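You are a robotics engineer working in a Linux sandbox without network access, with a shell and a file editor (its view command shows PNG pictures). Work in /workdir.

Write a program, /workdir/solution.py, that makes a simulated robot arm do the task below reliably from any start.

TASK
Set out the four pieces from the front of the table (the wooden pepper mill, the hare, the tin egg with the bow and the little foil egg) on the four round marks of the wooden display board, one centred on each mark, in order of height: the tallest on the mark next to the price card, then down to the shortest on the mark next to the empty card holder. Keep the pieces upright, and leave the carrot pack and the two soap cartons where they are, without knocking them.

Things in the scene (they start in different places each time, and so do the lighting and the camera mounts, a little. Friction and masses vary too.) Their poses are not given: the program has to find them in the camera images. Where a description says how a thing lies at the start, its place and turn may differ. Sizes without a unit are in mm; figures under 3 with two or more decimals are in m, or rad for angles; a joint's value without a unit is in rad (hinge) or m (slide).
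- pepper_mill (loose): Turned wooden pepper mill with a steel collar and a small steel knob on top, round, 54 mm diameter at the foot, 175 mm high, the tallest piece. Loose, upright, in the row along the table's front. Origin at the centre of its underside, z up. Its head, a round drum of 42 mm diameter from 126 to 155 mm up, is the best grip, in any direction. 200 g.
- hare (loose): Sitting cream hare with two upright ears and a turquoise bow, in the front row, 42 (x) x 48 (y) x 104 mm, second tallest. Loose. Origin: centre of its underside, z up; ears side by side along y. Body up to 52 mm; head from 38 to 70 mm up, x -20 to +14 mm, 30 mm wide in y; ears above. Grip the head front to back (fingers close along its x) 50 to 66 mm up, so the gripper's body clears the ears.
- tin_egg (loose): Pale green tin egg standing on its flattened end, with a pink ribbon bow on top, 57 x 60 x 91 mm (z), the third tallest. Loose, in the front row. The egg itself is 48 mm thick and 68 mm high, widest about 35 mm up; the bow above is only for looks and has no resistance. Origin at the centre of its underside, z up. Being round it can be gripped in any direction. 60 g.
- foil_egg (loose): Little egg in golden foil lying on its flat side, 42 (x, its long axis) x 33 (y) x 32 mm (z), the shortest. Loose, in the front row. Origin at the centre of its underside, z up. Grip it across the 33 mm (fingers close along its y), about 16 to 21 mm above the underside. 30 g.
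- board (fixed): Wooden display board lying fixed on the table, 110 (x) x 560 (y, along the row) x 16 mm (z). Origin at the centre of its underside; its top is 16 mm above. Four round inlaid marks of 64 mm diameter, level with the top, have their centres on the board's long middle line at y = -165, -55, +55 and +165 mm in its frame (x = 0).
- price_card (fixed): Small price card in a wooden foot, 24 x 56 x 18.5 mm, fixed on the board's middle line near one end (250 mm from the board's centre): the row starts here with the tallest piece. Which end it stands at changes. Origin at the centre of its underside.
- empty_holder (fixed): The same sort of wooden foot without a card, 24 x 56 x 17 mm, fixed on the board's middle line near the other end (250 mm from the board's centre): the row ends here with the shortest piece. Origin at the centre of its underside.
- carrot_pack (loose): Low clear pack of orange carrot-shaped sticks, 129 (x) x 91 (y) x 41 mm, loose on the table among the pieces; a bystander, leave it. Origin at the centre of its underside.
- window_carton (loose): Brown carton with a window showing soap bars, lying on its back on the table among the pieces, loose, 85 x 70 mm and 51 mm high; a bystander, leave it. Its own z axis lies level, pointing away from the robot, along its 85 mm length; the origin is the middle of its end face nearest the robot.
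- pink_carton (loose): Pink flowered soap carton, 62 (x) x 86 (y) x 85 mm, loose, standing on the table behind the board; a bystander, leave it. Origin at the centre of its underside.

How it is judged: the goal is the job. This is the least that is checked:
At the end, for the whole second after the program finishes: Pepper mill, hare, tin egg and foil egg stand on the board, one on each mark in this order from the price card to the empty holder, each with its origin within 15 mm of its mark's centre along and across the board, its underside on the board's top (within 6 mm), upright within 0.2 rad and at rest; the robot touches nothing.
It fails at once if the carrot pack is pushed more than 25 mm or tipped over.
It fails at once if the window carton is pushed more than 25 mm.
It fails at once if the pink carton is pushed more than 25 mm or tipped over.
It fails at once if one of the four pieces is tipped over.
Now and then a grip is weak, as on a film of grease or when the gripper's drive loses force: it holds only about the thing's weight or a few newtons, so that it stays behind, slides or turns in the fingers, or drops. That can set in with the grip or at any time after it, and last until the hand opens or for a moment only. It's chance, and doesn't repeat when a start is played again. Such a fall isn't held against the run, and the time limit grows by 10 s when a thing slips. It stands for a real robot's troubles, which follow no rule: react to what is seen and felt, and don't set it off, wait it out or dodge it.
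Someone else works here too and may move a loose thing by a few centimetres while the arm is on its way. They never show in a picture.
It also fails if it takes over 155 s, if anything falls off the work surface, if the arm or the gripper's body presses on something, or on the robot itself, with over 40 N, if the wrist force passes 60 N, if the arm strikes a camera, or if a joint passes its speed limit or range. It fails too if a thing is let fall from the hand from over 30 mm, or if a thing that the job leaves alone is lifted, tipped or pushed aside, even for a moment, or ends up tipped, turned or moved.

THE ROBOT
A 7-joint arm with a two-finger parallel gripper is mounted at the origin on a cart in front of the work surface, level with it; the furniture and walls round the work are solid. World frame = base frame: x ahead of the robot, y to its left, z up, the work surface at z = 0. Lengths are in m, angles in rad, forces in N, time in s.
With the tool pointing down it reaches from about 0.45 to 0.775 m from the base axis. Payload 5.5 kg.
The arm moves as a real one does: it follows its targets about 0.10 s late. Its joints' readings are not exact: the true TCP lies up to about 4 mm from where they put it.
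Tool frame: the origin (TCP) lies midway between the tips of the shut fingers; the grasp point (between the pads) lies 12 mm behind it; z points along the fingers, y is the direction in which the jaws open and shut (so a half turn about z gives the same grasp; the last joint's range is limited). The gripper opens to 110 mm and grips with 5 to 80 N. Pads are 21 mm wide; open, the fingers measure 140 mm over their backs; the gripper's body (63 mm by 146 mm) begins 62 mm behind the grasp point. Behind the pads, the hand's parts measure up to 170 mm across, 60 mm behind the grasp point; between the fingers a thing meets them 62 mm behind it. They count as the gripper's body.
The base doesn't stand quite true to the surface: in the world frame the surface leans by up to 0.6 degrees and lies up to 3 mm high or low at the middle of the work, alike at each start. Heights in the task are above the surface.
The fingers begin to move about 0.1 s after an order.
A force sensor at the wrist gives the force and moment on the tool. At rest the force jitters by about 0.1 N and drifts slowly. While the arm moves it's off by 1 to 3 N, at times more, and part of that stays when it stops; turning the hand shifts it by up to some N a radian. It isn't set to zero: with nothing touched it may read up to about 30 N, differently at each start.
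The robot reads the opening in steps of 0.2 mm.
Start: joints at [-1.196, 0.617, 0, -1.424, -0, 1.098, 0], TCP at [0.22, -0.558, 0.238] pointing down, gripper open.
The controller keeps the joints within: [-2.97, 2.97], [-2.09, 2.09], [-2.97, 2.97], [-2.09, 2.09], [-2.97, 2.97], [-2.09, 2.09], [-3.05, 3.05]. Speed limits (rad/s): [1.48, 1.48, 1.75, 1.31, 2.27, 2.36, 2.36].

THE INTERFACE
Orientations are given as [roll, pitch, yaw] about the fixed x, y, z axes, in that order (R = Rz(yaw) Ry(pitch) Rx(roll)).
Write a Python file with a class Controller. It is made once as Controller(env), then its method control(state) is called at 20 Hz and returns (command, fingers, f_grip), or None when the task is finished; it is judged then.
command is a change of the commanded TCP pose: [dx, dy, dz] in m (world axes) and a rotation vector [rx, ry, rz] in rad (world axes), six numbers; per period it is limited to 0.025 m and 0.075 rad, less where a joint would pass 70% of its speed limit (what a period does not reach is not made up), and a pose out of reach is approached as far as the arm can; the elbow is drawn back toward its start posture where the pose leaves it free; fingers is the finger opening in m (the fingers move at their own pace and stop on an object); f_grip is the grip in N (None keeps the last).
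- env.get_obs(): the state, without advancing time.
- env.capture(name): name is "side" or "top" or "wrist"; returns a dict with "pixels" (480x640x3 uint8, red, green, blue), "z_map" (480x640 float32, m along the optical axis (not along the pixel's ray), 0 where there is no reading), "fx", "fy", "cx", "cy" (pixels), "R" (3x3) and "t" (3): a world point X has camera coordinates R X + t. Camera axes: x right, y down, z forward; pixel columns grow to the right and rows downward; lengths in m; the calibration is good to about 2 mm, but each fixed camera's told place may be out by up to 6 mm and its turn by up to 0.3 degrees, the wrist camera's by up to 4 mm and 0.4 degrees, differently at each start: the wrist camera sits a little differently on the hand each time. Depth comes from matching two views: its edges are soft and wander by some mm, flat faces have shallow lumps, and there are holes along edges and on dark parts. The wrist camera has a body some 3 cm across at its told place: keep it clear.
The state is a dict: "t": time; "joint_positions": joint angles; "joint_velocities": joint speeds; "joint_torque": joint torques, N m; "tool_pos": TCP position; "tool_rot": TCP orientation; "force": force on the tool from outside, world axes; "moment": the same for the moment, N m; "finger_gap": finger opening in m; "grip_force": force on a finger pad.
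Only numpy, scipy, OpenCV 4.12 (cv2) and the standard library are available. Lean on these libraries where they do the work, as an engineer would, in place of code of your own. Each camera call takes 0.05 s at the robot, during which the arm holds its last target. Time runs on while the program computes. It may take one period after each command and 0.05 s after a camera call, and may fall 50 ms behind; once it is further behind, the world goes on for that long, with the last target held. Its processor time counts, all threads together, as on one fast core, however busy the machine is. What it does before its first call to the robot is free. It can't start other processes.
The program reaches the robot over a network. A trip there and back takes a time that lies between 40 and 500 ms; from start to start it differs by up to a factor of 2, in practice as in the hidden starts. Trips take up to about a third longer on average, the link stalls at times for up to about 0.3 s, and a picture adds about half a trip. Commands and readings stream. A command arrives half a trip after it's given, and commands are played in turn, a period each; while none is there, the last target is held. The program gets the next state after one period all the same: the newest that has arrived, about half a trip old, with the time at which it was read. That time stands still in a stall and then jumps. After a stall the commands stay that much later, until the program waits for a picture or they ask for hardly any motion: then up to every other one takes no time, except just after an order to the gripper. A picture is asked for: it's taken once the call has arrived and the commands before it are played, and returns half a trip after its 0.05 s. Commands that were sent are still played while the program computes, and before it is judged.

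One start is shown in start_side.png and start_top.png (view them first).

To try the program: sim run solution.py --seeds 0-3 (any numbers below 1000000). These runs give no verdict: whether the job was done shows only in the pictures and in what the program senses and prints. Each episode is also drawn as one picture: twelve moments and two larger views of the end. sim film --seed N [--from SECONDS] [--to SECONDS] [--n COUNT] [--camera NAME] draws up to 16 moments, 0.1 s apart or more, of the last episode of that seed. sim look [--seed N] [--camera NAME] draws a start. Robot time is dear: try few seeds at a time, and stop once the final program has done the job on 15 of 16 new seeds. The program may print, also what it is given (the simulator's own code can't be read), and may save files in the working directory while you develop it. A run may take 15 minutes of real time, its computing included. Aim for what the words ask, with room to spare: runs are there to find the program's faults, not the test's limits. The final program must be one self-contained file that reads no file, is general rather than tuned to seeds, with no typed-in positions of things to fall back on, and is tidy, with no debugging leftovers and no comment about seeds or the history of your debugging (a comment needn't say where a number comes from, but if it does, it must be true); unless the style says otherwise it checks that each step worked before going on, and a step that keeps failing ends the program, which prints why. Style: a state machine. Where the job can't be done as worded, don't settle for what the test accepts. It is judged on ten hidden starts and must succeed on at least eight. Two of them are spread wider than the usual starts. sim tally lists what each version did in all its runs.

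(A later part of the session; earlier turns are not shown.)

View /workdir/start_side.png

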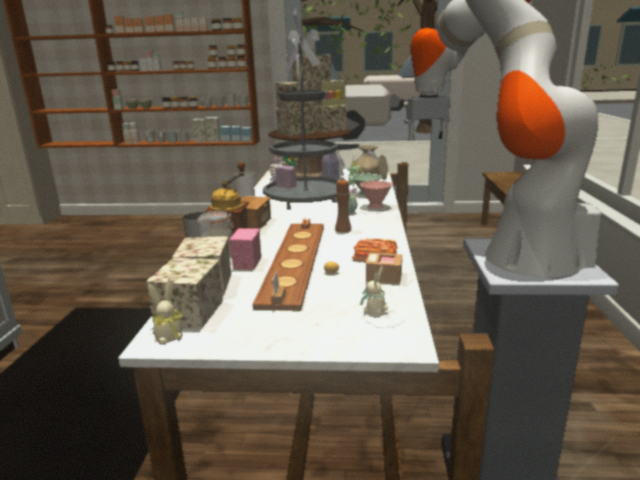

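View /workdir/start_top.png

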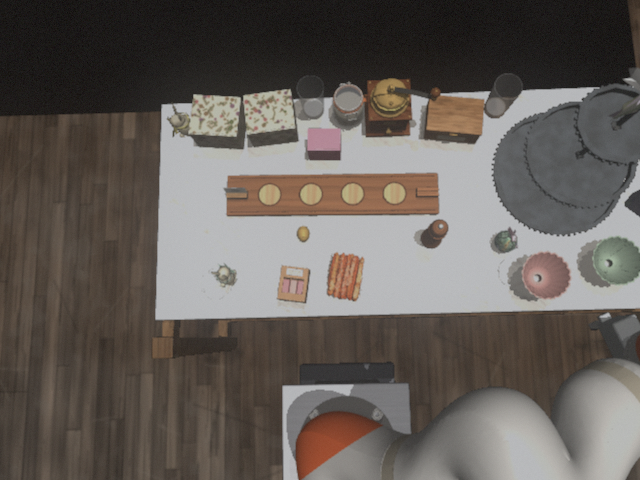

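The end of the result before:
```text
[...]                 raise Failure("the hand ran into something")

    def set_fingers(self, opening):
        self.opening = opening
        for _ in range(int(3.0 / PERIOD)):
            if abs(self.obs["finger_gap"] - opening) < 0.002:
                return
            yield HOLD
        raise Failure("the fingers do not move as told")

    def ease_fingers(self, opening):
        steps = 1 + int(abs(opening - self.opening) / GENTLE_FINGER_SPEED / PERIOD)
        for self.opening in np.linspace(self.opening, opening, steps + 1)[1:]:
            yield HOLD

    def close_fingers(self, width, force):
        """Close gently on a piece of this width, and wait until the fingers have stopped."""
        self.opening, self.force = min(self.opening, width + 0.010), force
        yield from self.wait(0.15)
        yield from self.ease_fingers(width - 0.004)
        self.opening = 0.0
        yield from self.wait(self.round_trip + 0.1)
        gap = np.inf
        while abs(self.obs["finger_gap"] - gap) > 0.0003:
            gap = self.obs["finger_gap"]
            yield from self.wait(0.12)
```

```bash
cd /workdir && cat -n solution.py | sed -n 1,640p
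```

```bash
cd /workdir && sim tally | tail -40
```

```text
     1	"""Set four pieces out on the marks of a display board, in order of height.
     2	
     3	The controller is a state machine (see State). Each state is a generator that
     4	yields one motion command per period and returns the next state.
     5	
     6	The top camera gives the table's outline and the tall obstacles. Everything that
     7	needs precision comes from the wrist camera, whose mounting error is measured
     8	against the fingers. A hand pose is [x, y, z, yaw, pitch], with pitch 0 for the
     9	tool pointing down. Units are m, rad, N and s.
    10	"""
    11	from collections import Counter
    12	from dataclasses import dataclass, replace
    13	from enum import Enum, auto
    14	
    15	import cv2
    16	import numpy as np
    17	from scipy import ndimage, optimize, spatial
    18	from scipy.spatial.transform import Rotation
    19	
    20	PERIOD = 0.05
    21	HOLD = np.zeros(6)
    22	UP = np.array([0.0, 0.0, 1.0])
    23	
    24	# Arm
    25	SHOULDER_HEIGHT, UPPER_ARM, FOREARM, WRIST_TO_TCP = 0.36, 0.42, 0.40, 0.284
    26	JOINT_SPEEDS = 0.55 * np.array([1.48, 1.48, 1.31, 2.36, 2.36])  # joints 1, 2, 4, 6, 7
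    27	ELBOW_RANGE, LAST_JOINT_RANGE = 2.07, 2.75
    28	REACH = (0.425, 0.79)
    29	TRAVEL_SPEED, CARRY_SPEED, VERTICAL_SPEED, NEAR_SPEED = 0.35, 0.14, 0.12, 0.04
    30	ACCELERATION = 0.8
    31	BUMP_FORCE, TOUCH_FORCE = 12.0, 1.5
    32	STIFFNESS = 30000.0  # N/m, of the arm pressing down
    33	
    34	# Hand
    35	FULL_OPENING, RELEASE_SPARE = 0.11, 0.024
    36	GENTLE_FINGER_SPEED = 0.025
    37	PAD_CENTRE, PAD_LENGTH = 0.012, 0.026  # behind the TCP
    38	FINGER_HALF_WIDTH, FINGER_THICKNESS, FINGER_LENGTH = 0.0105, 0.015, 0.072
    39	
    40	# Board, with the marks listed from the price card to the empty holder
    41	BOARD_WIDTH, BOARD_LENGTH, BOARD_TOP = 0.11, 0.56, 0.016
    42	MARK_OFFSETS = (0.165, 0.055, -0.055, -0.165)
    43	RIM_RADIUS = 0.0303  # of the dark line round a mark
    44	HOLDER_OFFSET = 0.25
    45	CARD_HEIGHT = 0.056  # over the table, of the middle of the part that sticks out of its foot
    46	
    47	PACK_LENGTH, PACK_WIDTH, PACK_HEIGHT = 0.129, 0.091, 0.041
    48	
    49	# Viewpoints over the arm's working range: radius, bearing. The way back is used only if something is unclear.
    50	SWEEP_OUT = [(0.58, angle) for angle in np.radians([-46, -25, -4, 17, 36])]
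    51	SWEEP_BACK = [(0.48, angle) for angle in np.radians([47, 26, 5, -16, -37, -55])]
    52	SWEEP_HEIGHT = 0.32
    53	
    54	TIGHT_MARGIN, WIDE_MARGIN = 0.012, 0.045  # the wide one allows for a thing having been moved
    55	HEADROOM = 0.012
    56	PLACE_TOLERANCE = 0.008
    57	MAX_TRIES = 5
    58	
    59	
    60	class Failure(Exception):
    61	    """The job cannot go on; the message says why."""
    62	
    63	
    64	# ---------------------------------------------------------------- geometry
    65	
    66	def wrap(angle):
    67	    return (angle + np.pi) % (2 * np.pi) - np.pi
    68	
    69	
    70	def heading(angle):
    71	    return np.array([np.cos(angle), np.sin(angle)])
    72	
    73	
    74	def bearing(point):
    75	    return np.arctan2(point[1], point[0])
    76	
    77	
    78	def distance(a, b):
    79	    """Horizontal distance between points, or between rows of points and a point."""
    80	    return np.linalg.norm(np.asarray(a)[..., :2] - np.asarray(b)[..., :2], axis=-1)
    81	
    82	
    83	def tool_rotation(pose):
    84	    return Rotation.from_euler("xyz", [np.pi, pose[4], pose[3]])
    85	
    86	
    87	def at_height(pose, z):
    88	    return np.array([pose[0], pose[1], z, pose[3], pose[4]])
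    89	
    90	
    91	def viewpoint(radius, angle):
    92	    """A hand pose high over the table, with the wrist camera looking along the arm's sweep."""
    93	    return np.array([*radius * heading(angle), SWEEP_HEIGHT, angle + np.pi / 2, 0])
    94	
    95	
    96	def arm_joints(poses):
    97	    """Approximate angles of joints 1, 2, 4, 6 and 7, the arm kept in one plane."""
    98	    x, y, z, yaw, pitch = np.atleast_2d(poses).T
    99	    lean = WRIST_TO_TCP * np.sin(pitch)
   100	    x, y = x + lean * np.cos(yaw), y + lean * np.sin(yaw)
   101	    out, up = np.hypot(x, y), z + WRIST_TO_TCP * np.cos(pitch) - SHOULDER_HEIGHT
   102	    cosine = (out**2 + up**2 - UPPER_ARM**2 - FOREARM**2) / (2 * UPPER_ARM * FOREARM)
   103	    elbow = np.arccos(np.clip(cosine, -1, 1))
   104	    shoulder = np.arctan2(out, up) - np.arctan2(FOREARM * np.sin(elbow), UPPER_ARM + FOREARM * np.cos(elbow))
   105	    base = np.arctan2(y, x)
   106	    return np.column_stack([base, shoulder, -elbow, np.pi - shoulder - elbow, base + np.pi - yaw])
   107	
   108	
   109	def usable_yaws(point, first, step):
   110	    """The yaws first + k * step that the last joint can take over a point."""
   111	    middle = bearing(point) + np.pi
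   112	    low, high = (middle - LAST_JOINT_RANGE - first) / step, (middle + LAST_JOINT_RANGE - first) / step
   113	    return first + step * np.arange(np.ceil(low), np.floor(high) + 1)
   114	
   115	
   116	def timed_path(waypoints, speed):
   117	    """One pose per period along the waypoints, eased and within the speed limits."""
   118	    legs = [np.linspace(a, b, 2 + int(distance(a, b) / 0.01 + abs(b[2] - a[2]) / 0.01))[1:]
   119	            for a, b in zip(waypoints[:-1], waypoints[1:])]
   120	    path = np.vstack([waypoints[0]] + legs)
   121	    steps = np.diff(path, axis=0)
   122	    lengths = np.linalg.norm(steps[:, :3], axis=1)
   123	    speed = min(speed, np.sqrt(ACCELERATION * lengths.sum()) + 0.005)
   124	    joint_times = (np.abs(np.diff(arm_joints(path), axis=0)) / JOINT_SPEEDS).max(axis=1)
   125	    turn_times = np.hypot(steps[:, 3] / 1.3, steps[:, 4] / 0.5)
   126	    clock = np.r_[0, np.cumsum(np.max([lengths / speed, joint_times, turn_times], axis=0) + 1e-6)]
   127	    ease = max(speed / ACCELERATION, min(turn_times.sum(), 0.3))
   128	    ease = max(3, int(np.ceil(ease / PERIOD)))
   129	    ticks = np.arange(2 - ease, np.ceil(clock[-1] / PERIOD) + ease) * PERIOD
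   130	    return np.column_stack([np.convolve(np.interp(ticks, clock, column), np.ones(ease) / ease, "valid")
   131	                            for column in path.T])
   132	
   133	
   134	# ---------------------------------------------------------------- the pieces
   135	
   136	class Shape:
   137	    """Signed distance field of a solid given as a test on x, y, z in mm."""
   138	    CORNER = np.array([-45.0, -45.0, -15.0])
   139	
   140	    def __init__(self, inside, height):
   141	        self.height = height
   142	        x, y, z = np.ogrid[-45:46, -45:46, -15:int(height * 1000) + 16]
   143	        solid = inside(x, y, z) & (z >= 0)
   144	        field = np.where(solid, 0.5 - ndimage.distance_transform_edt(solid),
   145	                         ndimage.distance_transform_edt(~solid) - 0.5)
   146	        self.field = ndimage.gaussian_filter(field, 0.8) / 1000
   147	
   148	    def distances(self, points):
   149	        return ndimage.map_coordinates(self.field, (points * 1000 - self.CORNER).T, order=1, mode="nearest")
   150	
   151	
   152	def ellipsoid(x, y, z, centre, radii):
   153	    return sum(((v - c) / r) ** 2 for v, c, r in zip((x, y, z), centre, radii)) <= 1
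   154	
   155	
   156	def mill_solid(x, y, z):
   157	    heights = [0, 15, 40, 70, 90, 112, 122, 126, 153, 161, 165, 166, 172, 176]
   158	    radii = [27, 26, 18, 15, 17, 22, 21, 20, 20, 15, 7, 6, 6, 2]
   159	    return np.hypot(x, y) <= np.interp(z, heights, radii, right=-1)
   160	
   161	
   162	def hare_solid(x, y, z):
   163	    body = ellipsoid(x, y, z, (0, 0, 24), (20, 21, 30))
   164	    head = ellipsoid(x, y, z, (-3, 0, 56), (17, 15, 16))
   165	    ears = ellipsoid(x - 0.15 * (z - 86), np.abs(y) - 0.3 * (z - 86), z, (6, 11, 86), (3, 6, 18))
   166	    return body | head | ears
   167	
   168	
   169	def tin_egg_solid(x, y, z):
   170	    """Without the bow."""
   171	    return ellipsoid(x, y, z, (0, 0, 34), (26, 26, 36))
   172	
   173	
   174	def foil_egg_solid(x, y, z):
   175	    return ellipsoid(x, y, z, (0, 0, 16), (20, 15.5, 16))
   176	
   177	
   178	@dataclass(eq=False)
   179	class Piece:
   180	    name: str
   181	    mark: int
   182	    height: float
   183	    radius: float               # of everything that belongs to it, seen from above
   184	    shape: Shape
   185	    tint: tuple                 # shares of red and green in its white-balanced colour
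   186	    search_level: float         # it is looked for in what rises above this height
   187	    top_range: tuple            # where its highest visible point may lie
   188	    grip_point: tuple           # in its own frame
   189	    grip_width: float
   190	    grip_force: float
   191	    grip_yaw: float = None      # the hand's best yaw in its frame; None when it is round
   192	    yaw_slack: float = np.pi    # how far from that the hand may be turned for room
   193	    cross_width: float = None   # at right angles to the best grip
   194	    position: np.ndarray = None  # of its origin, as last seen
   195	    yaw: float = 0.0
   196	
   197	    def world_grip_point(self):
   198	        return self.position + Rotation.from_euler("z", self.yaw).apply(self.grip_point)
   199	
   200	    def has_tint(self, tints):
   201	        red, green = np.transpose(tints)
   202	        return (np.abs(red - self.tint[0]) < 0.07) & (np.abs(green - self.tint[1]) < 0.025) \
   203	            & ((green > red + 0.01) == (self.tint[1] > self.tint[0]))
   204	
   205	    def skew(self, hand_yaw):
   206	        """The angle between a grip and the best one."""
   207	        if self.grip_yaw is None:
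   208	            return 0 * hand_yaw
   209	        return np.abs(wrap(2 * (hand_yaw - self.yaw - self.grip_yaw))) / 2
   210	
   211	    def width(self, hand_yaw):
   212	        skew = self.skew(hand_yaw)
   213	        return np.hypot(self.grip_width * np.cos(skew), (self.cross_width or self.grip_width) * np.sin(skew))
   214	
   215	
   216	def make_pieces():
   217	    """Shortest first: then the hand never has to work beside a taller piece on the board."""
   218	    return [
   219	        Piece("foil egg", 3, 0.032, 0.021, Shape(foil_egg_solid, 0.032), (0.44, 0.365),
   220	              0.008, (0.027, 0.040), (0, 0, 0.019), 0.032, 10.0, 0.0, np.pi, 0.042),
   221	        Piece("tin egg", 2, 0.091, 0.033, Shape(tin_egg_solid, 0.070), (0.315, 0.36),
   222	              0.057, (0.066, 0.100), (0, 0, 0.035), 0.048, 12.0),
   223	        Piece("hare", 1, 0.104, 0.028, Shape(hare_solid, 0.104), (0.355, 0.343),
   224	              0.057, (0.066, 0.112), (-0.003, 0, 0.057), 0.034, 12.0, np.pi / 2, 0.4, 0.040),
   225	        Piece("pepper mill", 0, 0.175, 0.027, Shape(mill_solid, 0.175), (0.45, 0.323),
   226	              0.120, (0.160, 0.185), (0, 0, 0.139), 0.042, 14.0),
   227	    ]
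   228	
   229	
   230	def hover_pose(piece, grasp):
   231	    return at_height(grasp, piece.position[2] + max(piece.height + 0.015, 0.07))
   232	
   233	
   234	@dataclass
   235	class Hold:
   236	    """How a piece sits in the hand, in the tool frame.
   237	
   238	    A spot is [x, y, z] of the piece's origin in the world, and the hand's yaw.
   239	    """
   240	    origin: np.ndarray
   241	    turn: Rotation
   242	    gap: float
   243	    opening: float              # to which the fingers have room to open
   244	    points: np.ndarray = None   # what the wrist camera sees of it
   245	
   246	    def pitch(self):
   247	        """The hand's pitch that makes the piece upright."""
   248	        x, _, z = self.turn.apply(UP)
   249	        return -np.arctan2(x, -z)
   250	
   251	    def spot(self, pose):
   252	        return np.r_[pose[:3] + tool_rotation(pose).apply(self.origin), pose[3]]
   253	
   254	    def hand_poses(self, spots):
   255	        """The hand poses that have the piece upright at these spots."""
   256	        angles = np.column_stack([np.full(len(spots), np.pi), np.full(len(spots), self.pitch()), spots[:, 3]])
   257	        tcps = spots[:, :3] - Rotation.from_euler("xyz", angles).apply(self.origin)
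   258	        return np.column_stack([tcps, spots[:, 3], angles[:, 1]])
   259	
   260	
   261	# ---------------------------------------------------------------- perception
   262	
   263	class View:
   264	    """One picture as a point cloud, without the false points along depth edges."""
   265	
   266	    def __init__(self, shot, shift=np.zeros(3), stride=2):
   267	        self.pixels, self.rotation, self.stride = shot["pixels"], shot["R"], stride
   268	        self.eye = shift - shot["R"].T @ shot["t"]
   269	        self.focal, self.centre = np.array([shot["fx"], shot["fy"]]), np.array([shot["cx"], shot["cy"]])
   270	        self.depth = cv2.medianBlur(shot["z_map"], 3)
   271	        step = cv2.morphologyEx(self.depth, cv2.MORPH_GRADIENT, np.ones((3, 3), np.uint8))
   272	        valid = (self.depth > 0) & (step < 0.002 + 0.011 * self.depth)
   273	        v, u = np.nonzero(valid[::stride, ::stride])
   274	        self.uv = np.column_stack([u, v]) * stride
   275	        z = self.depth[v * stride, u * stride, None]
   276	        self.points = np.hstack([(self.uv - self.centre) / self.focal * z, z]) @ self.rotation + self.eye
   277	        self.colours = self.pixels[v * stride, u * stride].astype(float)
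   278	        self.plane = None
   279	
   280	    def project(self, points):
   281	        local = (points - self.eye) @ self.rotation.T
   282	        return local[:, :2] / np.maximum(local[:, 2:], 1e-3) * self.focal + self.centre, local[:, 2]
   283	
   284	    def keep(self, chosen):
   285	        self.points, self.colours, self.uv = self.points[chosen], self.colours[chosen], self.uv[chosen]
   286	
   287	    def drop_with_fringe(self, unwanted):
   288	        """Leave out some points, those beside them in the picture, and stray specks close to the camera."""
   289	        u, v = (self.uv // self.stride).T
   290	        dropped, kept = np.zeros((2, *self.depth[::self.stride, ::self.stride].shape), np.uint8)
   291	        dropped[v, u], kept[v, u] = unwanted, 1
   292	        kept[cv2.dilate(dropped, np.ones((7, 7), np.uint8)) > 0] = 0
   293	        _, labels, stats, _ = cv2.connectedComponentsWithStats(kept)
   294	        speck = (stats[labels[v, u], cv2.CC_STAT_AREA] < 15) & (self.depth[self.uv[:, 1], self.uv[:, 0]] < 0.15)
   295	        self.keep((labels[v, u] > 0) & ~speck)
   296	
   297	    def table_z(self, points):
   298	        return np.asarray(points)[..., :2] @ self.plane[:2] + self.plane[2]
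   299	
   300	    def fit_table(self, prior, bands, board=None):
   301	        """Fit the table's plane, staying near a prior where little of it is in sight."""
   302	        points = self.points[::7]
   303	        z = points[:, 2] - (board.support(points) if board else 0)
   304	        rows = np.column_stack([points[:, :2], np.ones(len(points))])
   305	        self.plane = prior
< truncated lines 306-388 >
...gle = bounding_box(level[group])
   389	            if abs(width - BOARD_WIDTH) < 0.02 and abs(length - BOARD_LENGTH) < 0.025:
   390	                break
   391	        else:
   392	            raise Failure("the board was not found")
   393	        self.axis = heading(angle)
   394	        cards = points[self.near_holder(points) & (np.abs(points[:, 2] - CARD_HEIGHT) < 0.016)]
   395	        ends = np.sign(self.local(cards)[0])
   396	        if len(ends) < 25 or abs(ends.mean()) < 0.7:
   397	            raise Failure("could not tell which end of the board has the price card")
   398	        self.axis *= np.sign(ends.mean())
   399	        self.marks = [self.centre + offset * self.axis for offset in MARK_OFFSETS]
   400	        self.forget_mark_ranges()
   401	
   402	    def forget_mark_ranges(self):
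   403	        """Let the next view relocate the marks, from however far it is taken."""
   404	        self.mark_ranges = [np.inf] * len(self.marks)
   405	
   406	    def local(self, points):
   407	        relative = np.asarray(points)[..., :2] - self.centre
   408	        return relative @ self.axis, relative @ [-self.axis[1], self.axis[0]]
   409	
   410	    def edge_distance(self, points):
   411	        """Distance from the board's outline, negative inside it."""
   412	        along, across = self.local(points)
   413	        return np.maximum(np.abs(along) - BOARD_LENGTH / 2, np.abs(across) - BOARD_WIDTH / 2)
   414	
   415	    def support(self, points, margin=0.0):
   416	        return BOARD_TOP * (self.edge_distance(points) < margin)
   417	
   418	    def near_holder(self, points):
   419	        along, across = self.local(points)
   420	        return (np.abs(np.abs(along) - HOLDER_OFFSET) < 0.036) & (np.abs(across) < 0.026)
   421	
   422	    def refine_marks(self, view):
   423	        """Locate each mark by its dark rim, if this view is the nearest clear one so far."""
   424	        half, rim = 50, RIM_RADIUS * 1000
   425	        v, u = np.mgrid[-half:half + 1, -half:half + 1]
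   426	        radius = np.hypot(u, v)[10:-10, 10:-10]
   427	        ring = np.exp(-((radius - rim) / 3) ** 2) / 2 - np.exp(-((radius - rim) / 1.5) ** 2)
   428	        grey = np.log(cv2.cvtColor(view.pixels, cv2.COLOR_RGB2GRAY).astype(np.float32) + 5)
   429	        for k, offset in enumerate(MARK_OFFSETS):
   430	            guess = self.centre + offset * self.axis
   431	            spot = np.r_[guess, view.table_z(guess) + BOARD_TOP]
   432	            reach = np.linalg.norm(spot - view.eye)
   433	            if reach > self.mark_ranges[k]:
   434	                continue
   435	            uv, depth = view.project(spot + np.column_stack([u.ravel(), v.ravel(), 0 * u.ravel()]) / 1000)
   436	            uv = uv.reshape(*u.shape, 2).astype(np.float32)
   437	            patch = cv2.remap(grey, uv, None, cv2.INTER_LINEAR)
   438	            hidden = cv2.remap(view.depth, uv, None, cv2.INTER_NEAREST) < depth.reshape(u.shape) - 0.005
   439	            hidden = cv2.dilate(hidden.astype(np.uint8), np.ones((5, 5), np.uint8))
   440	            patch = np.clip(patch - cv2.GaussianBlur(patch, (0, 0), 2.5), -0.2, 0.2) * (hidden == 0)
   441	            _, score, _, best = cv2.minMaxLoc(cv2.matchTemplate(patch, ring.astype(np.float32), cv2.TM_CCOEFF_NORMED))
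   442	            if score > 0.4:
   443	                self.marks[k], self.mark_ranges[k] = guess + (np.array(best) - 10) / 1000, reach
   444	
   445	
   446	def fit_upright(piece, points):
   447	    """Fit the piece's shape, standing on z = 0, to points. Returns x, y, yaw and the share that fits."""
   448	    centre = points[points[:, 2] > piece.search_level, :2].mean(axis=0)
   449	    top = points[points[:, 2] > 0.74 * piece.height]
   450	    if piece.grip_yaw is None:
   451	        yaws = [0.0]
   452	    elif len(top) > 60:
   453	        # The top of a piece that is not round is longest across the direction in which it is gripped.
   454	        yaws = long_axis(top) - piece.grip_yaw + np.array([0, np.pi])
   455	    else:
   456	        yaws = np.arange(6) * np.pi / 3
   457	    points = sample(points[points[:, 2] < piece.shape.height + 0.002], 400)
   458	
   459	    def misfit(pose):
   460	        local = Rotation.from_euler("z", -pose[2]).apply(points - [pose[0], pose[1], 0])
   461	        return piece.shape.distances(local)
   462	
   463	    fits = [optimize.least_squares(misfit, [*centre, yaw], loss="cauchy", f_scale=0.0015, x_scale=[0.01, 0.01, 0.5],
   464	                                   gtol=None, ftol=1e-3, max_nfev=20) for yaw in yaws]
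   465	    best = min(fits, key=lambda fit: fit.cost)
   466	    return best.x, np.mean(np.abs(best.fun) < 0.003)
   467	
   468	
   469	def find_upright(piece, points, tints, board, plausible):
   470	    """Look for the piece standing at a plausible place on the table or the board. Returns x, y, yaw, or None."""
   471	    height = points[:, 2] - board.support(points, margin=0.004)
   472	    usable = (height > 0.008) & ~board.near_holder(points)
   473	    points, tints, height = points[usable], tints[usable], height[usable]
   474	    above = np.flatnonzero(height > piece.search_level)
   475	    longest, groups = 2 * piece.radius + 0.015, []
   476	    for group in (above[part] for part in clusters(points[above], 0.003)):
   477	        if bounding_box(points[group])[2] < longest:
   478	            groups.append(group)
   479	        else:  # it may have merged with a neighbour
   480	            tinted = group[piece.has_tint(tints[group])]
   481	            groups += [tinted[part] for part in clusters(points[tinted], 0.003)]
   482	    best, best_share = None, 0.6
   483	    for group in groups:
   484	        centre, width, length, _ = bounding_box(points[group])
   485	        if not (width > 0.015 and length < longest and plausible(centre)):
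   486	            continue
   487	        own = distance(points, centre) < piece.radius + 0.002
   488	        body = points[own] - board.support(centre) * UP
   489	        if len(body) < 40 or not piece.top_range[0] < np.sort(body[:, 2])[-4] < piece.top_range[1]:
   490	            continue
   491	        if not piece.has_tint(np.median(tints[own], axis=0)):
   492	            continue
   493	        pose, share = fit_upright(piece, body)
   494	        crown = (distance(body, pose) < 0.012) & (body[:, 2] > piece.search_level)
   495	        if share > best_share and crown.sum() >= 8:
   496	            best, best_share = pose, share
   497	    return best
   498	
   499	
   500	def refit_hold(piece, hold, points):
   501	    """Where the piece has slid and turned to between the pads, or None if the points don't show it.
   502	
   503	    The points are matched to the earlier ones and, where new surface shows, to the piece's shape.
   504	    """
   505	    if len(points) < 50:
   506	        return None
   507	    if np.percentile(spatial.cKDTree(points).query(sample(hold.points, 400))[0], 92) < 0.0015:
   508	        return hold
   509	    earlier, probes = spatial.cKDTree(hold.points), sample(points, 250)
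   510	    pivot = np.array([0, 0, -PAD_CENTRE])
   511	
   512	    def motion(slip):
   513	        turn = Rotation.from_euler("y", slip[2])
   514	        return turn, pivot - turn.apply(pivot) + [slip[0], 0, slip[1]]
   515	
   516	    def misfit(slip, probes):
   517	        turn, shift = motion(slip)
   518	        back = turn.inv().apply(probes - shift)
   519	        off_shape = np.abs(piece.shape.distances(hold.turn.inv().apply(back - hold.origin)))
   520	        return np.minimum(earlier.query(back)[0], off_shape + 0.001)
   521	
   522	    def cost(slip):
   523	        return np.log1p((misfit(slip, probes) / 0.002) ** 2).mean() + 0.05 * abs(slip[2]) + 5 * abs(slip[0])
   524	
   525	    guesses = sorted(([0, drop, angle] for drop in np.arange(-0.015, 0.025, 0.003)
   526	                      for angle in np.arange(-0.8, 0.81, 0.1)), key=cost)
   527	    fits = [optimize.minimize(cost, guess, method="Nelder-Mead", options={
   528	        "initial_simplex": guess + np.vstack([np.zeros(3), np.diag([0.002, 0.002, 0.06])]), "maxfev": 70})
   529	        for guess in guesses[:3]]
   530	    slip = min(fits, key=lambda fit: fit.fun).x
   531	    matched = misfit(slip, points) < 0.004
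   532	    if matched.sum() < max(0.5 * len(points), 0.25 * len(hold.points)):
   533	        return None
   534	    turn, shift = motion(slip)
   535	    return replace(hold, origin=turn.apply(hold.origin) + shift, turn=turn * hold.turn, points=points[matched])
   536	
   537	
   538	def carrot_pack_lid(points):
   539	    """Points covering the lid of the carrot pack's clear box, of which depth shows only the carrots."""
   540	    level = points[np.abs(points[:, 2] - 0.036) < 0.009]
   541	    for group in clusters(level, 0.003, thin=5):
   542	        _, width, length, angle = bounding_box(level[group])
   543	        if not (0.06 < width < 0.13 and 0.09 < length < 0.16):
   544	            continue
   545	        carrots = level[group]
   546	
   547	        def roughness(direction):
   548	            lane = np.rint(carrots[:, :2] @ heading(direction + np.pi / 2) / 0.003).astype(int)
   549	            lane -= lane.min()
   550	            means = np.bincount(lane, carrots[:, 2]) / np.maximum(np.bincount(lane), 1)
   551	            return np.var(carrots[:, 2] - means[lane])
   552	
   553	        angle = min(angle + np.linspace(-0.3, 0.3, 21), key=roughness)  # the carrots lie along the box
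   554	        axes = np.array([heading(angle), heading(angle + np.pi / 2)])
   555	        local = carrots[:, :2] @ axes.T
   556	        middle = (local.min(axis=0) + local.max(axis=0)) / 2
   557	        half = np.maximum([PACK_LENGTH, PACK_WIDTH], np.ptp(local, axis=0)) / 2 + 0.002
   558	        grid = np.stack(np.meshgrid(np.linspace(-1, 1, 60), np.linspace(-1, 1, 44)), axis=-1).reshape(-1, 2)
   559	        return np.column_stack([(middle + grid * half) @ axes, np.full(len(grid), PACK_HEIGHT + 0.001)])
   560	    return None
   561	
   562	
   563	# ---------------------------------------------------------------- clearance
   564	
   565	def hand_boxes(opening, pitch=0.0):
   566	    """The hand as upright boxes: centre x, y, half sizes x, y, corner radius, underside over the TCP."""
   567	    finger_y = (opening + FINGER_THICKNESS) / 2
   568	    parts = [(0, side * finger_y, FINGER_HALF_WIDTH, FINGER_THICKNESS / 2, 0, low, high)
   569	             for side in (1, -1) for low, high in ((0, 0.03), (0.03, FINGER_LENGTH))]
   570	    parts += [(0, 0, 0.032, 0.085, 0, FINGER_LENGTH, 0.15),        # body
   571	              (-0.065, 0.0125, 0.035, 0.02, 0, 0.115, 0.155),      # camera
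   572	              (0, 0, 0, 0, 0.085, 0.155, 0.33)]                    # wrist
   573	    x, y, half_x, half_y, radius, low, high = np.array(parts).T
   574	    middle, half_z = (low + high) / 2, (high - low) / 2
   575	    sine, cosine = np.sin(pitch), np.cos(pitch)
   576	    underside = middle * cosine - x * sine - half_z * cosine - (half_x + radius) * abs(sine)
   577	    return np.column_stack([x * cosine + middle * sine, y, half_x * cosine + half_z * abs(sine),
   578	                            half_y, radius, underside])
   579	
   580	
   581	def loaded_hand_boxes(piece, hold, opening):
   582	    """The hand and the upright piece in it."""
   583	    x, y, z = tool_rotation([0, 0, 0, 0, hold.pitch()]).apply(hold.origin)
   584	    return np.vstack([hand_boxes(opening, hold.pitch()), [x, -y, 0, 0, piece.radius, z]])
   585	
   586	
   587	class Obstacles:
   588	    """What stands on the table, as columns reaching up to the highest point seen."""
   589	
   590	    def __init__(self, points, plane, cell):
   591	        keys = np.rint(points[:, :2] / cell).astype(np.int64) @ [100000, 1]
   592	        order = np.lexsort((-points[:, 2], keys))
   593	        _, first, count = np.unique(keys[order], return_index=True, return_counts=True)
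   594	        tops = points[order[first[count > 1]]]
   595	        tops[:, 2] += tops[:, :2] @ plane[:2] + plane[2]
   596	        self.tops = tops.astype(np.float32)
   597	
   598	    @staticmethod
   599	    def gaps(tops, poses, boxes):
   600	        """For each box in turn: its horizontal distance to each column, and the TCP height that just clears it."""
   601	        low, high = poses[:, :2].min(axis=0) - 0.35, poses[:, :2].max(axis=0) + 0.35
   602	        tops = tops[((tops[:, :2] > low) & (tops[:, :2] < high)).all(axis=1)]
   603	        x, y, _, yaw, _ = poses.astype(np.float32).T[:, :, None]
   604	        dx, dy = tops[:, 0] - x, tops[:, 1] - y
   605	        along, across = dx * np.cos(yaw) + dy * np.sin(yaw), dx * np.sin(yaw) - dy * np.cos(yaw)
   606	        for centre_x, centre_y, half_x, half_y, radius, underside in boxes.astype(np.float32):
   607	            clear_z = tops[:, 2] - underside
   608	            tall = clear_z > poses[:, 2].min() - 0.04
   609	            out_x = np.maximum(np.abs(along[:, tall] - centre_x) - half_x, 0)
   610	            out_y = np.maximum(np.abs(across[:, tall] - centre_y) - half_y, 0)
   611	            yield np.sqrt(out_x * out_x + out_y * out_y) - radius, clear_z[tall]
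   612	
   613	    def clearance(self, poses, boxes, ground):
   614	        """The room left at each pose and on the way straight down to it, up to 40 mm, the ground not counted."""
   615	        raised = self.tops[self.tops[:, 2] > ground + 0.006]
   616	        return np.min([np.hypot(np.maximum(gap, 0), np.maximum(poses[:, 2:3] - clear_z, 0)).min(axis=1, initial=0.04)
   617	                       for gap, clear_z in self.gaps(raised, poses, boxes)], axis=0)
   618	
   619	    def lowest(self, poses, boxes, margin):
   620	        """Each pose's own height, or more where needed to pass over all within the margin."""
   621	        margin = np.reshape(margin, (-1, 1))
   622	        floor = np.max([np.where(gap < margin, clear_z, -1).max(axis=1, initial=-1)
   623	                        for gap, clear_z in self.gaps(self.tops, poses, boxes)], axis=0)
   624	        return np.maximum(poses[:, 2], floor + HEADROOM)
   625	
   626	
   627	class Scene:
   628	    """All that the cameras have shown so far."""
   629	
   630	    def __init__(self, top_view, hand_position):
   631	        top_view.keep(top_view.points[:, 2] > -0.05)
   632	        arm = heading(bearing(hand_position))
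   633	        top_view.keep(top_view.points[:, :2] @ [-arm[1], arm[0]] > 0.17)
   634	        top_view.fit_table(np.zeros(3), (0.025, 0.012, 0.008))
   635	        heights = top_view.points[:, 2] - top_view.table_z(top_view.points)
   636	        flat = top_view.points[np.abs(heights) < 0.025]
   637	        groups = clusters(flat, 0.006, thin=12)
   638	        if not groups:
   639	            raise Failure("the table was not found")
   640	        self.outline = spatial.ConvexHull(flat[max(groups, key=len), :2]).equations
```

```text
versions 1-2: 8 runs
version 3, dev/close.py: 2 runs, on seeds 1,3; peak wrist force 3 N, highest fall 0 mm, largest shift of a thing to be left alone 0 mm
version 4, dev/dbg.py: 1 runs, on seeds 0; peak wrist force 42 N, highest fall 0 mm, largest shift of a thing to be left alone 0 mm
version 5, dev/dbg.py: 1 runs, on seeds 1; peak wrist force 47 N, highest fall 0 mm, largest shift of a thing to be left alone 0 mm
version 6, dev/dbg.py: 4 runs, on seeds 1-4; peak wrist force 12 N, highest fall 0 mm, largest shift of a thing to be left alone 0 mm
version 7, dev/dbg.py: 8 runs, on seeds 5-12; peak wrist force 55 N, highest fall 17 mm, largest shift of a thing to be left alone 28 mm
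version 8, dev/dbg.py: 12 runs, on seeds 8-9,13-22; peak wrist force 10 N, highest fall 0 mm, largest shift of a thing to be left alone 0 mm
version 9, dev/inj.py: 1 runs, on seeds 14; peak wrist force 8 N, highest fall 0 mm, largest shift of a thing to be left alone 0 mm
version 10, dev/inj.py: 1 runs, on seeds 22; peak wrist force 6 N, highest fall 5 mm, largest shift of a thing to be left alone 0 mm
version 11, dev/dbg.py: 8 runs, on seeds 104,106,111-112,114,116,118,121; peak wrist force 11 N, highest fall 0 mm, largest shift of a thing to be left alone 0 mm
version 12, dev/inj.py: 1 runs, on seeds 107; peak wrist force 7 N, highest fall 0 mm, largest shift of a thing to be left alone 0 mm
version 13, dev/inj.py: 1 runs, on seeds 101; peak wrist force 8 N, highest fall 0 mm, largest shift of a thing to be left alone 0 mm
version 14, dev/inj.py: 4 runs, on seeds 18,108-110; peak wrist force 9 N, highest fall 0 mm, largest shift of a thing to be left alone 0 mm
The program as it stands hasn't run.
```

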